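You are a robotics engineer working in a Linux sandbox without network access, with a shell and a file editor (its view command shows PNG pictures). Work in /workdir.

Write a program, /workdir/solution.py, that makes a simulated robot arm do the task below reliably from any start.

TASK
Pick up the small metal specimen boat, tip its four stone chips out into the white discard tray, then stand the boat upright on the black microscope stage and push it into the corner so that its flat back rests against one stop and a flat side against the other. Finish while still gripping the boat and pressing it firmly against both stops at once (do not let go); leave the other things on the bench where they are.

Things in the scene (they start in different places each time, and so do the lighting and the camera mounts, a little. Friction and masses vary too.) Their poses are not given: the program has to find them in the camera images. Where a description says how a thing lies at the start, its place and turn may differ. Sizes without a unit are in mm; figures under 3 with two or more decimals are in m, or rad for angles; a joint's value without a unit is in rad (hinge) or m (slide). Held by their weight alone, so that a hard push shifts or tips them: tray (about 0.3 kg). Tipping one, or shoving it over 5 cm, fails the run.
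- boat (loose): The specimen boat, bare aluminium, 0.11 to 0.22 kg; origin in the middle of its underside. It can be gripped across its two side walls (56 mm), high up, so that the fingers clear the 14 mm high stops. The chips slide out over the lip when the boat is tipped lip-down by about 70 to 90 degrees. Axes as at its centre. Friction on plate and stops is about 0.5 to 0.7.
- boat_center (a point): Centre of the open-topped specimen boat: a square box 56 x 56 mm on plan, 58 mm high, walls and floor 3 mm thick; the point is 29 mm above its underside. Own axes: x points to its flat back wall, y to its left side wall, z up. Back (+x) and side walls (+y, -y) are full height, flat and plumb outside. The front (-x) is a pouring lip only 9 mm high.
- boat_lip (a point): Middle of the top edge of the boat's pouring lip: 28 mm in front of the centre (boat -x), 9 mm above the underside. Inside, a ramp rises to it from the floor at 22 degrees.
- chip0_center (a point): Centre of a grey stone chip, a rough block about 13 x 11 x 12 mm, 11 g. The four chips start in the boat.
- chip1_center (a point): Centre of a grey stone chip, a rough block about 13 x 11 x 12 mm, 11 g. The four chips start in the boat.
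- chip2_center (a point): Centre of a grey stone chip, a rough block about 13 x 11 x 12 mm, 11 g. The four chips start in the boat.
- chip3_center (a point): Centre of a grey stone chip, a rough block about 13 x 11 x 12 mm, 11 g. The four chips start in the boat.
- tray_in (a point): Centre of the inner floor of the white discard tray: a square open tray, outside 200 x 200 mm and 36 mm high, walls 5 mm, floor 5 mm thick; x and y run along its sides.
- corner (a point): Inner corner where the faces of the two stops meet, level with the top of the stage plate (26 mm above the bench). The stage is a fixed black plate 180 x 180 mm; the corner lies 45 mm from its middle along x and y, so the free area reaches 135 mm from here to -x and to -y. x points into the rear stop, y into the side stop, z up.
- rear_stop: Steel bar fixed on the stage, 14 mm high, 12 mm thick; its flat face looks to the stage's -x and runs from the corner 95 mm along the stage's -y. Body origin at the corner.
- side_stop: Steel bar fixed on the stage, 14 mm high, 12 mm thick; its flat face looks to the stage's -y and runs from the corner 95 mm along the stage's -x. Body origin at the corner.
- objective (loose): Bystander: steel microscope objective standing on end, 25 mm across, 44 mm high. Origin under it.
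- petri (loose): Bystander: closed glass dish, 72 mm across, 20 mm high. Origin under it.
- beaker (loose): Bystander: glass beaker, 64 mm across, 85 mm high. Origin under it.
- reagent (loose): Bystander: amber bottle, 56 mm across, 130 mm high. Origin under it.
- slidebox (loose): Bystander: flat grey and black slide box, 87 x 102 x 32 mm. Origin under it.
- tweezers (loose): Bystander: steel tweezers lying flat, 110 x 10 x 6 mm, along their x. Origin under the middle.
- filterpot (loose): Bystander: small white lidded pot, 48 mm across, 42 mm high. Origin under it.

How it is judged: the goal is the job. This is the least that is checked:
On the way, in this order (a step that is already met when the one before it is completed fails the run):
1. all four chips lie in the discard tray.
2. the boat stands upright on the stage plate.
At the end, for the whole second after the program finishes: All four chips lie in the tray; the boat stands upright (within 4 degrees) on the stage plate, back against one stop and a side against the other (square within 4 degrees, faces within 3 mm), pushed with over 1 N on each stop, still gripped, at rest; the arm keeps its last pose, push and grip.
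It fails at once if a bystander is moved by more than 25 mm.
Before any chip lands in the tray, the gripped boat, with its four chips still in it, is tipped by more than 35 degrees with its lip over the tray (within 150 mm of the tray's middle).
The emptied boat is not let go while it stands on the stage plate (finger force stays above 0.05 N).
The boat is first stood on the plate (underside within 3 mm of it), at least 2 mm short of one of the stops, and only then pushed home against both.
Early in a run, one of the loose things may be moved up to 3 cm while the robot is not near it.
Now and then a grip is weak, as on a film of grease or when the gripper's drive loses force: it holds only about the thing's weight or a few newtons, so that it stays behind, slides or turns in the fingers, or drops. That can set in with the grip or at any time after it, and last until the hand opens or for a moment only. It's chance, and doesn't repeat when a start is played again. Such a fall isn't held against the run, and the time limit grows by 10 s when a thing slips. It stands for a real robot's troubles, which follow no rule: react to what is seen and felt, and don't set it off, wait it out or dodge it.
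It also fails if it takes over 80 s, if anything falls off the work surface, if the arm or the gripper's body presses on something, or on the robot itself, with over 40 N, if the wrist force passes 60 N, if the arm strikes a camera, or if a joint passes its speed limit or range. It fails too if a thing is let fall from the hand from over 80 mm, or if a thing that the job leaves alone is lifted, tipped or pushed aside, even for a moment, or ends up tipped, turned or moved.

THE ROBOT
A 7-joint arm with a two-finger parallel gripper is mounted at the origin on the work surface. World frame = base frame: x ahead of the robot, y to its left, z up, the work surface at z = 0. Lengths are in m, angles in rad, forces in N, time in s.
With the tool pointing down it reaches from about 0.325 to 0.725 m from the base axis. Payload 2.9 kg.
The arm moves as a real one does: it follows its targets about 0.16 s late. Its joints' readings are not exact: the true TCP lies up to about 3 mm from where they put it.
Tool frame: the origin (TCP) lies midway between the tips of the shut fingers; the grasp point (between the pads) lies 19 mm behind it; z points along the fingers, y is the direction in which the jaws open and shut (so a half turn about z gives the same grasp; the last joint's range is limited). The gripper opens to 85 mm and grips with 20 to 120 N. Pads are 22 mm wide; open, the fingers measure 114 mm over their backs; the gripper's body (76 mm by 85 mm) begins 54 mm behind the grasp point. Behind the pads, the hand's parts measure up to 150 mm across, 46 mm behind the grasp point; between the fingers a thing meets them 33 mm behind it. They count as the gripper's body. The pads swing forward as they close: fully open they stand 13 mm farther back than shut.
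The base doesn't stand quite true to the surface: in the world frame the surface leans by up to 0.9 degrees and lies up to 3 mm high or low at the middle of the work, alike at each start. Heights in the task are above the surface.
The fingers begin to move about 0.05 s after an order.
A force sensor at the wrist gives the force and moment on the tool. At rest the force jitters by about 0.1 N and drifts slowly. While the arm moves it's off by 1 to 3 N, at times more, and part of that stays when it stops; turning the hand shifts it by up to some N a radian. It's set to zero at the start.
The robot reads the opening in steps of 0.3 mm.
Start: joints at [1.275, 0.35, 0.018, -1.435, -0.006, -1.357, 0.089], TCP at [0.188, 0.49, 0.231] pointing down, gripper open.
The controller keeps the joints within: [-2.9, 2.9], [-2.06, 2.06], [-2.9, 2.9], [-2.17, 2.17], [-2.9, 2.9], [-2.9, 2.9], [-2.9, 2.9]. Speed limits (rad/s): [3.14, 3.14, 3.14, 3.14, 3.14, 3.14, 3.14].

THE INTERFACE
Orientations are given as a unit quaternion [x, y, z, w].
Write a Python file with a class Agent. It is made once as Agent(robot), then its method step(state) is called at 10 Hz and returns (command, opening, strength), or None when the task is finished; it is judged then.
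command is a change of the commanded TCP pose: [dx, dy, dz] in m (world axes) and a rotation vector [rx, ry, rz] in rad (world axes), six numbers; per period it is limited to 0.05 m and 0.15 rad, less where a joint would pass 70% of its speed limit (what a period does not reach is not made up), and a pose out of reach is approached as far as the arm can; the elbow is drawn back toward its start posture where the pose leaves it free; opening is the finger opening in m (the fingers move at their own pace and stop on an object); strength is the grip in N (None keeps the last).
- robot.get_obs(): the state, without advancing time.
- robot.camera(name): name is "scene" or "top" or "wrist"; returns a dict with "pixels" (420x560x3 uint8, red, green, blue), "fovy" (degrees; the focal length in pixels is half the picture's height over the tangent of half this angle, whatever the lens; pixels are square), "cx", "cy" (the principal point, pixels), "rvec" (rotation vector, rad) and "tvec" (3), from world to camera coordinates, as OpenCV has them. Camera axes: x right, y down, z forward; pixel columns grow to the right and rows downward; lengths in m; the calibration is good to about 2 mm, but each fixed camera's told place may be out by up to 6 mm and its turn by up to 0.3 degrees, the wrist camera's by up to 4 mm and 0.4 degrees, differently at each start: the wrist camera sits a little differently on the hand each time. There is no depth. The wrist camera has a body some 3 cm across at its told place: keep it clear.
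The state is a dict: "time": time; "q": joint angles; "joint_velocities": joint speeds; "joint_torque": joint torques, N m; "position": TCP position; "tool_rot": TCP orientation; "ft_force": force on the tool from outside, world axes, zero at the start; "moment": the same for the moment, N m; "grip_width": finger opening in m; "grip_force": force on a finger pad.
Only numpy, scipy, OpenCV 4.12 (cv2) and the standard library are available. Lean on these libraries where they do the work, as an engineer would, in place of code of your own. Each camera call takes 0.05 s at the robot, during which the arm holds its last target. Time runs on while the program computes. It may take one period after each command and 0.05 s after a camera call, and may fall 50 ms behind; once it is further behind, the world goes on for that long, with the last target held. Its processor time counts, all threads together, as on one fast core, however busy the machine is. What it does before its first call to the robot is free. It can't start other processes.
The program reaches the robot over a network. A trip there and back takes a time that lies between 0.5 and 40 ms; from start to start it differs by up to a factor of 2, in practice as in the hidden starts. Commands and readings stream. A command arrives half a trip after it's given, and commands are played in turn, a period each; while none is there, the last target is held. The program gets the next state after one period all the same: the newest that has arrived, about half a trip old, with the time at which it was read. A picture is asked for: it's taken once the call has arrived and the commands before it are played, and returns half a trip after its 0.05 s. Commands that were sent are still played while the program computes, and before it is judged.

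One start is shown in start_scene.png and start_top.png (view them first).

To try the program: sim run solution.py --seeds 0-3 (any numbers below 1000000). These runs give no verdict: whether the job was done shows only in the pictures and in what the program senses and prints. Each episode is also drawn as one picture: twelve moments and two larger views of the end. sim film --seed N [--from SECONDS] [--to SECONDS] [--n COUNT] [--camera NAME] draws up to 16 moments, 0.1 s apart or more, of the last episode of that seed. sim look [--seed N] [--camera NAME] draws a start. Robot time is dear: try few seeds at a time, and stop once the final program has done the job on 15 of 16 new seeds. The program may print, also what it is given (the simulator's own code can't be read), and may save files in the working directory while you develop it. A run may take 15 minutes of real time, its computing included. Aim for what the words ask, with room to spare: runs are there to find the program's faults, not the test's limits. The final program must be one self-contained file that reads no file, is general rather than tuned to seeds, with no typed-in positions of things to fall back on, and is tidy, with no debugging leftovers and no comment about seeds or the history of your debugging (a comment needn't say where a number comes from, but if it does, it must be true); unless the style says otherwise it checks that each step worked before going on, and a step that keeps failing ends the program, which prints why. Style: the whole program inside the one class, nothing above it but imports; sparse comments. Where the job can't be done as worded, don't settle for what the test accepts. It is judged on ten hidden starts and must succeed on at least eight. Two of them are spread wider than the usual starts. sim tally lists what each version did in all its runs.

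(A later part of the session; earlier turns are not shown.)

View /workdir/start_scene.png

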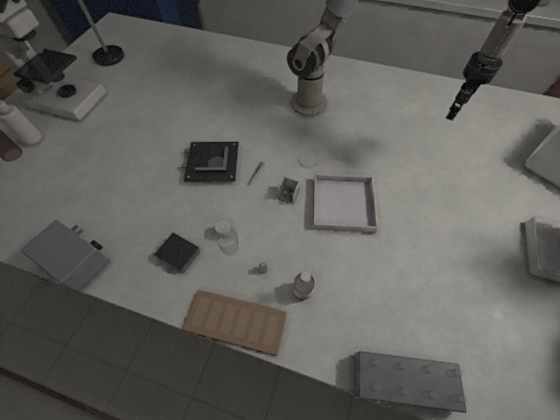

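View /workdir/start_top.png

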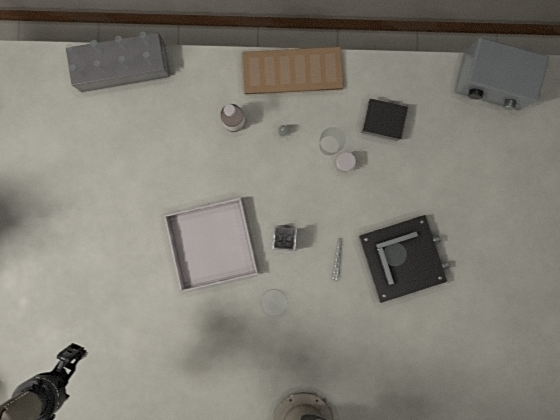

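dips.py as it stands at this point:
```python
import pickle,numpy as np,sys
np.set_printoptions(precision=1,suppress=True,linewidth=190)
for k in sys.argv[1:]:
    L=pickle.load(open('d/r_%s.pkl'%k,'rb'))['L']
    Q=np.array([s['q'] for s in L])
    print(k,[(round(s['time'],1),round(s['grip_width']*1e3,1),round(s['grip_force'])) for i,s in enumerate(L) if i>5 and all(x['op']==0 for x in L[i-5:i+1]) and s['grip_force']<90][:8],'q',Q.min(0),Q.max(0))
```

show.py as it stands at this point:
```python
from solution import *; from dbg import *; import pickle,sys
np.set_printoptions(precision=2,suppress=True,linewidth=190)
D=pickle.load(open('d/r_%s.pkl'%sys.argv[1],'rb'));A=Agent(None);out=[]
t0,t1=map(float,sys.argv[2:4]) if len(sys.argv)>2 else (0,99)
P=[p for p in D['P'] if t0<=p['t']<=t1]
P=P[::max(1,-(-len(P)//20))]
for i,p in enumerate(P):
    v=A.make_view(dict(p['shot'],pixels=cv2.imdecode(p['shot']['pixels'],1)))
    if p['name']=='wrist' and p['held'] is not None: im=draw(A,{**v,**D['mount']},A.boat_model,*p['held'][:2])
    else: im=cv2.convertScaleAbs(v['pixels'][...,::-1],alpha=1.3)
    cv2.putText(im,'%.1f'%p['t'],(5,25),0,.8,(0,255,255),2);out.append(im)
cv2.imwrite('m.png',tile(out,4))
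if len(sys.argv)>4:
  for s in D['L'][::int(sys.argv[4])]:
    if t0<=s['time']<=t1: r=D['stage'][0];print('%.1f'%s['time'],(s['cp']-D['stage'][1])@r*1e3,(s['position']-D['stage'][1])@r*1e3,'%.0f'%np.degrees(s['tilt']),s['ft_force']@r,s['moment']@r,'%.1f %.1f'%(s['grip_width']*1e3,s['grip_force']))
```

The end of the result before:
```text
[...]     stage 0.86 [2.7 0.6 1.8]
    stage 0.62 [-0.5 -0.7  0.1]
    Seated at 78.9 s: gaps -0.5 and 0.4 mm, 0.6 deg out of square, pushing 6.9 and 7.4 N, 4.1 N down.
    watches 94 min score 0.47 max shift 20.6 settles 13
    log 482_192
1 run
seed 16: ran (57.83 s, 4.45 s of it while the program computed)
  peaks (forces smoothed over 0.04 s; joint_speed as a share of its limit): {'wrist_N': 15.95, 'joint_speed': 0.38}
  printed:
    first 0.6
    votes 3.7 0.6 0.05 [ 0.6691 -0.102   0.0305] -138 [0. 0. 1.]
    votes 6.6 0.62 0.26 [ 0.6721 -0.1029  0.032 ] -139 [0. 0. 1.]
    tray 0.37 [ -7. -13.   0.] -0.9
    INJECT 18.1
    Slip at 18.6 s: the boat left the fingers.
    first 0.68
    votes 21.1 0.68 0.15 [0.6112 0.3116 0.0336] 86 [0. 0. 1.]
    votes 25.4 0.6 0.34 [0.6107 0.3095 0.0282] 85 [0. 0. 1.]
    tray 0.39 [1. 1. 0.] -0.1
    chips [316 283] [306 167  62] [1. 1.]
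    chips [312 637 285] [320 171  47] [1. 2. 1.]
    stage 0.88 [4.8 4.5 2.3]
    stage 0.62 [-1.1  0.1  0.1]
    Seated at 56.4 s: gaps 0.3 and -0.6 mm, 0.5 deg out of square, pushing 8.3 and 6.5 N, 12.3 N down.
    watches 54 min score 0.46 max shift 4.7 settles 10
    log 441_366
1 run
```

```bash
cd /workdir; python3 dips.py 482_192 441_366; sed -n '/seed 15: ran/,/seed 16: ran/p' all.txt | awk '$2>50 && $2<60 || /wide/' | tail -22;  python3 show.py 482_192 52 60 2; cp m.png m2.png;  python3 show.py 441_366 52 58 2; python3 show.py 441_366 17 36
```

View /workdir/m2.png

View /workdir/m.png

```text
482_192 [(45.4, 55.2, 51), (45.5, 55.2, 51), (45.6, 55.2, 51), (45.7, 55.2, 51), (45.8, 55.2, 51), (45.9, 55.2, 51), (46.1, 55.2, 51), (46.2, 55.2, 51)] q [-0.5  0.2 -0.4 -1.8 -0.4 -1.4 -2.3] [ 1.3  1.2  1.  -0.8  1.  -0.7  1.3]
441_366 [(11.5, 55.2, 46), (18.2, 56.1, 0), (18.4, 56.1, 0), (18.4, 51.4, 0)] q [-0.7  0.3 -0.3 -1.7 -0.4 -1.4 -2.4] [ 1.3  1.1  0.8 -1.   1.2 -0.7  2.4]
    held 50.2 0.62 -0.0 [2.4 3.4 7.3] 1.0
    held 50.9 0.60 -0.1 [2.3 3.4 7.3] 1.0
    held 51.6 0.62 0.0 [2.4 3.4 7.3] 0.9
    held 52.2 0.63 -0.0 [2.4 3.4 7.4] 1.0
    held 52.9 0.58 0.1 [2.4 3.4 7.5] 0.9
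    held 53.6 0.57 0.1 [2.4 3.4 7.4] 0.8
    held 54.2 0.56 -1.0 [0.9 3.4 7. ] 3.8
    held 54.9 0.55 -1.8 [-1.2  3.4  7.2] 8.8
    held 55.6 0.53 -2.4 [-3.4  3.4  7.3] 14.4
    held 56.2 0.51 -3.8 [-5.6  3.4  7.8] 20.6
    held 56.9 0.54 -3.5 [-5.8  3.4  8.7] None
    held 57.5 0.53 0.3 [-4.9  3.4  7.5] None
    held 57.5 0.54 -0.1 [-4.7  3.4  8.5] None
    held 58.4 0.52 0.1 [-4.8  3.4  8.2] None
    held 59.0 0.52 0.5 [-5.   3.4  7.5] None
    held 59.7 0.58 0.5 [-5.2  3.4  7.4] None
52.0 [-31.91 -34.26  23.62] [-32.94 -35.34  24.71] 0 [-0.23  0.03 -1.15] [ 0.    0.06 -0.01] 55.2 50.2
52.2 [-30.78 -33.08  23.47] [-31.76 -34.55  24.66] 0 [-0.78 -0.04  0.21] [-0.09  0.12 -0.02] 55.2 50.3
52.5 [-29.75 -31.98  23.55] [-30.47 -33.53  24.62] 0 [-1.18 -0.51  2.58] [-0.23  0.17 -0.02] 55.2 50.6
52.7 [-28.7  -30.93  23.73] [-29.47 -32.36  24.61] 0 [-0.94 -0.87  3.67] [-0.33  0.16 -0.03] 55.2 50.8
52.9 [-27.67 -29.97  23.98] [-28.71 -31.37  24.59] 0 [-1.25 -1.43  3.55] [-0.43  0.19 -0.01] 55.2 50.9
53.2 [-26.82 -29.23  24.06] [-28.19 -31.22  24.57] 0 [-1.85 -2.34  1.73] [-0.56  0.23  0.01] 55.2 50.7
53.4 [-26.   -28.65  23.96] [-28.15 -31.2   24.59] 0 [-1.84 -2.7  -0.07] [-0.63  0.24  0.09] 55.2 50.5
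53.6 [-25.27 -28.23  23.75] [-28.14 -31.29  24.7 ] 0 [-2.38 -3.31 -0.69] [-0.75  0.38  0.14] 55.2 50.3
53.8 [-24.92 -28.24  23.68] [-27.5  -31.19  24.92] 0 [-3.9  -5.48  0.89] [-1.12  0.67  0.15] 55.2 50.5
54.0 [-24.79 -28.24  23.74] [-27.01 -31.11  24.97] 0 [-4.57 -5.87  2.04] [-1.19  0.76  0.14] 55.2 50.7
54.2 [-23.95 -27.97  23.81] [-26.51 -31.12  25.04] 0 [-4.58 -6.75  1.91] [-1.32  0.76  0.15] 55.2 50.8
54.5 [-23.18 -27.89  23.84] [-25.76 -31.07  25.13] 0 [-4.92 -7.28  2.12] [-1.39  0.78  0.17] 55.2 50.9
54.7 [-22.39 -27.79  23.87] [-25.19 -31.06  25.13] 0 [-4.79 -7.13  2.31] [-1.37  0.77  0.16] 55.2 51.0
54.9 [-21.54 -27.69  23.86] [-24.41 -31.05  25.21] 0 [-4.61 -7.24  2.17] [-1.38  0.78  0.15] 55.2 51.1
55.2 [-20.74 -27.6   23.74] [-23.51 -31.06  25.25] 0 [-4.72 -7.31  2.31] [-1.45  0.76  0.18] 55.2 51.3
55.4 [-19.95 -27.57  23.75] [-22.74 -31.02  25.2 ] 0 [-4.9  -7.37  2.68] [-1.45  0.82  0.19] 55.2 51.4
55.6 [-19.13 -27.52  23.75] [-21.95 -30.98  25.19] 0 [-4.66 -7.34  2.39] [-1.46  0.78  0.18] 55.2 51.6
55.8 [-18.25 -27.48  23.75] [-21.11 -31.02  25.19] 0 [-4.38 -7.28  2.12] [-1.46  0.79  0.16] 55.2 51.8
56.0 [-17.41 -27.45  23.74] [-20.31 -31.01  25.19] 0 [-4.7  -7.3   2.15] [-1.44  0.79  0.17] 55.2 51.9
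56.2 [-17.46 -27.7   23.78] [-19.44 -31.02  25.21] 0 [-4.45 -7.39  2.42] [-1.45  0.78  0.17] 55.2 52.0
56.5 [-19.86 -29.07  23.91] [-18.9  -30.98  25.22] 0 [-4.1  -7.55  2.01] [-1.54  0.69  0.2 ] 55.2 52.1
56.7 [-24.17 -31.54  24.16] [-18.89 -31.03  25.22] 0 [-3.3  -6.69  2.13] [-1.36  0.58  0.13] 55.2 52.0
56.9 [-28.95 -34.28  24.43] [-18.95 -31.16  25.  ] 0 [-1.86 -3.36  5.23] [-0.7   0.29  0.07] 55.2 52.5
57.1 [-33.26 -36.75  24.67] [-25.01 -31.27  23.61] 0 [ 0.64 -3.57 -1.67] [-0.82 -0.15  0.01] 55.2 52.5
57.4 [-35.66 -38.12  24.81] [-29.32 -31.53  24.17] 0 [ 0.69 -2.15 -1.67] [-0.51 -0.07  0.05] 55.2 52.1
57.5 [-36.13 -38.39  28.36] [-33.25 -33.6   24.62] 0 [ 0.01 -0.28 -1.77] [ 0.    0.02 -0.01] 55.2 52.0
58.0 [-36.13 -38.39  46.  ] [-35.34 -37.34  27.03] 0 [ 0.63 -0.45 -1.77] [-0.01 -0.06 -0.02] 55.2 51.6
58.2 [-36.13 -38.39  56.58] [-38.46 -36.48  38.95] 0 [-0.4  -0.05 -1.43] [0.02 0.05 0.  ] 55.2 51.1
58.4 [-32.5  -27.71  56.69] [-35.7  -38.2   53.29] 0 [ 0.21  0.05 -1.31] [ 0.01 -0.    0.  ] 55.2 51.2
58.6 [-24.03  -2.79  56.95] [-33.75 -32.53  57.3 ] 0 [ 0.04 -0.55 -1.74] [-0.01  0.02 -0.02] 55.2 51.2
58.9 [-11.92  32.81  57.31] [-24.91 -14.15  59.43] 0 [-0.24 -0.5  -1.74] [-0.03  0.03 -0.01] 55.2 51.2
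59.0 [ 0.19 68.41 57.68] [-12.74  18.05  60.59] 0 [-0.73 -0.48 -2.54] [ 0.02  0.01 -0.02] 55.2 51.2
59.3 [ 12.3  104.01  58.04] [ 0.85 59.78 62.18] 0 [-0.27 -0.39 -1.54] [0.04 0.02 0.01] 55.2 51.2
59.5 [ 23.19 136.06  58.37] [ 9.23 90.03 62.75] 0 [-0.33 -0.18 -0.89] [ 0.04 -0.01  0.  ] 55.2 51.1
59.7 [ 29.25 153.86  58.55] [ 20.77 123.86  63.15] 0 [-0.09  0.49 -1.78] [ 0.01 -0.   -0.  ] 55.2 51.1
60.0 [ 30.53 157.12  47.51] [ 29.4  151.73  63.39] -0 [-0.11 -0.4  -1.79] [ 0.    0.02 -0.01] 55.2 51.2
52.1 [-32.77 -31.51  32.03] [-32.06 -31.58  31.97] 1 [-1.79  1.62  9.72] [0.49 0.05 0.03] 54.1 110.3
52.3 [-32.77 -31.51  32.03] [-31.96 -31.7   31.93] 1 [-1.89  1.58 11.06] [ 0.54 -0.03  0.04] 54.1 110.6
52.5 [-31.82 -30.32  32.83] [-32.  -31.7  31.9] 1 [-2.19  1.87 13.17] [ 0.59 -0.02  0.05] 54.1 110.8
52.7 [-31.08 -29.12  33.63] [-31.9  -31.64  31.96] 1 [-3.08  0.76 14.66] [0.39 0.12 0.05] 54.1 111.0
52.9 [-30.37 -28.1   34.43] [-31.75 -31.56  32.12] 1 [-2.85 -0.68  9.05] [-0.01  0.26  0.01] 54.1 110.7
53.1 [-29.48 -27.23  35.03] [-31.05 -30.4   32.17] 1 [-2.4 -1.   6.6] [-0.09  0.11 -0.02] 54.1 110.2
53.4 [-28.48 -26.21  35.4 ] [-29.85 -28.76  32.15] 1 [-1.72 -0.38  4.44] [-0.09  0.08 -0.03] 54.1 109.7
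53.6 [-27.28 -25.05  35.13] [-29.33 -26.17  32.47] 1 [-1.03  0.41 -1.9 ] [ 0.03  0.07 -0.02] 54.1 109.0
53.8 [-26.07 -23.86  34.33] [-28.09 -25.16  34.1 ] 1 [-0.91  0.25 -1.88] [ 0.    0.08 -0.02] 54.1 108.9
54.1 [-24.86 -22.68  33.53] [-26.36 -23.56  34.42] 1 [-0.81  0.17 -1.76] [ 0.02  0.06 -0.02] 54.1 108.9
54.3 [-23.68 -21.77  32.73] [-25.58 -23.07  34.48] 1 [-1.23 -1.45 -1.75] [-0.34  0.13 -0.03] 54.1 108.9
54.5 [-22.83 -21.16  31.93] [-25.37 -23.01  34.48] 1 [-2.64 -2.06 -1.  ] [-0.44  0.44 -0.04] 54.1 109.0
54.8 [-22.39 -20.36  31.13] [-25.33 -22.97  34.13] 1 [-4.26 -1.08 -0.88] [-0.26  0.76 -0.09] 54.1 109.0
55.0 [-22.27 -19.64  30.33] [-25.27 -22.96  33.39] 1 [-6.27 -2.37 -0.27] [-0.54  1.19 -0.02] 54.1 109.1
55.2 [-22.27 -19.41  29.95] [-25.31 -22.99  32.53] 1 [-6.89 -3.87  0.4 ] [-0.86  1.3  -0.03] 54.1 109.1
55.5 [-22.21 -18.99  29.98] [-25.3  -22.93  32.41] 1 [-8.08 -4.27  4.02] [-0.87  1.45 -0.03] 54.1 109.4
55.7 [-22.2  -18.35  30.32] [-25.35 -22.89  32.35] 1 [-8.61 -4.94  6.11] [-0.95  1.54 -0.04] 54.1 109.8
55.9 [-22.19 -17.92  30.93] [-25.36 -22.9   32.32] 1 [-8.93 -5.85  8.23] [-1.11  1.51 -0.04] 54.1 110.2
56.2 [-22.19 -17.57  31.71] [-25.37 -22.88  32.29] 1 [-8.96 -5.96  9.57] [-1.06  1.51 -0.04] 54.1 110.4
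56.4 [-22.19 -17.42  32.11] [-25.35 -22.88  32.31] 1 [-9.29 -6.17 10.45] [-1.07  1.55 -0.04] 54.1 110.5
```

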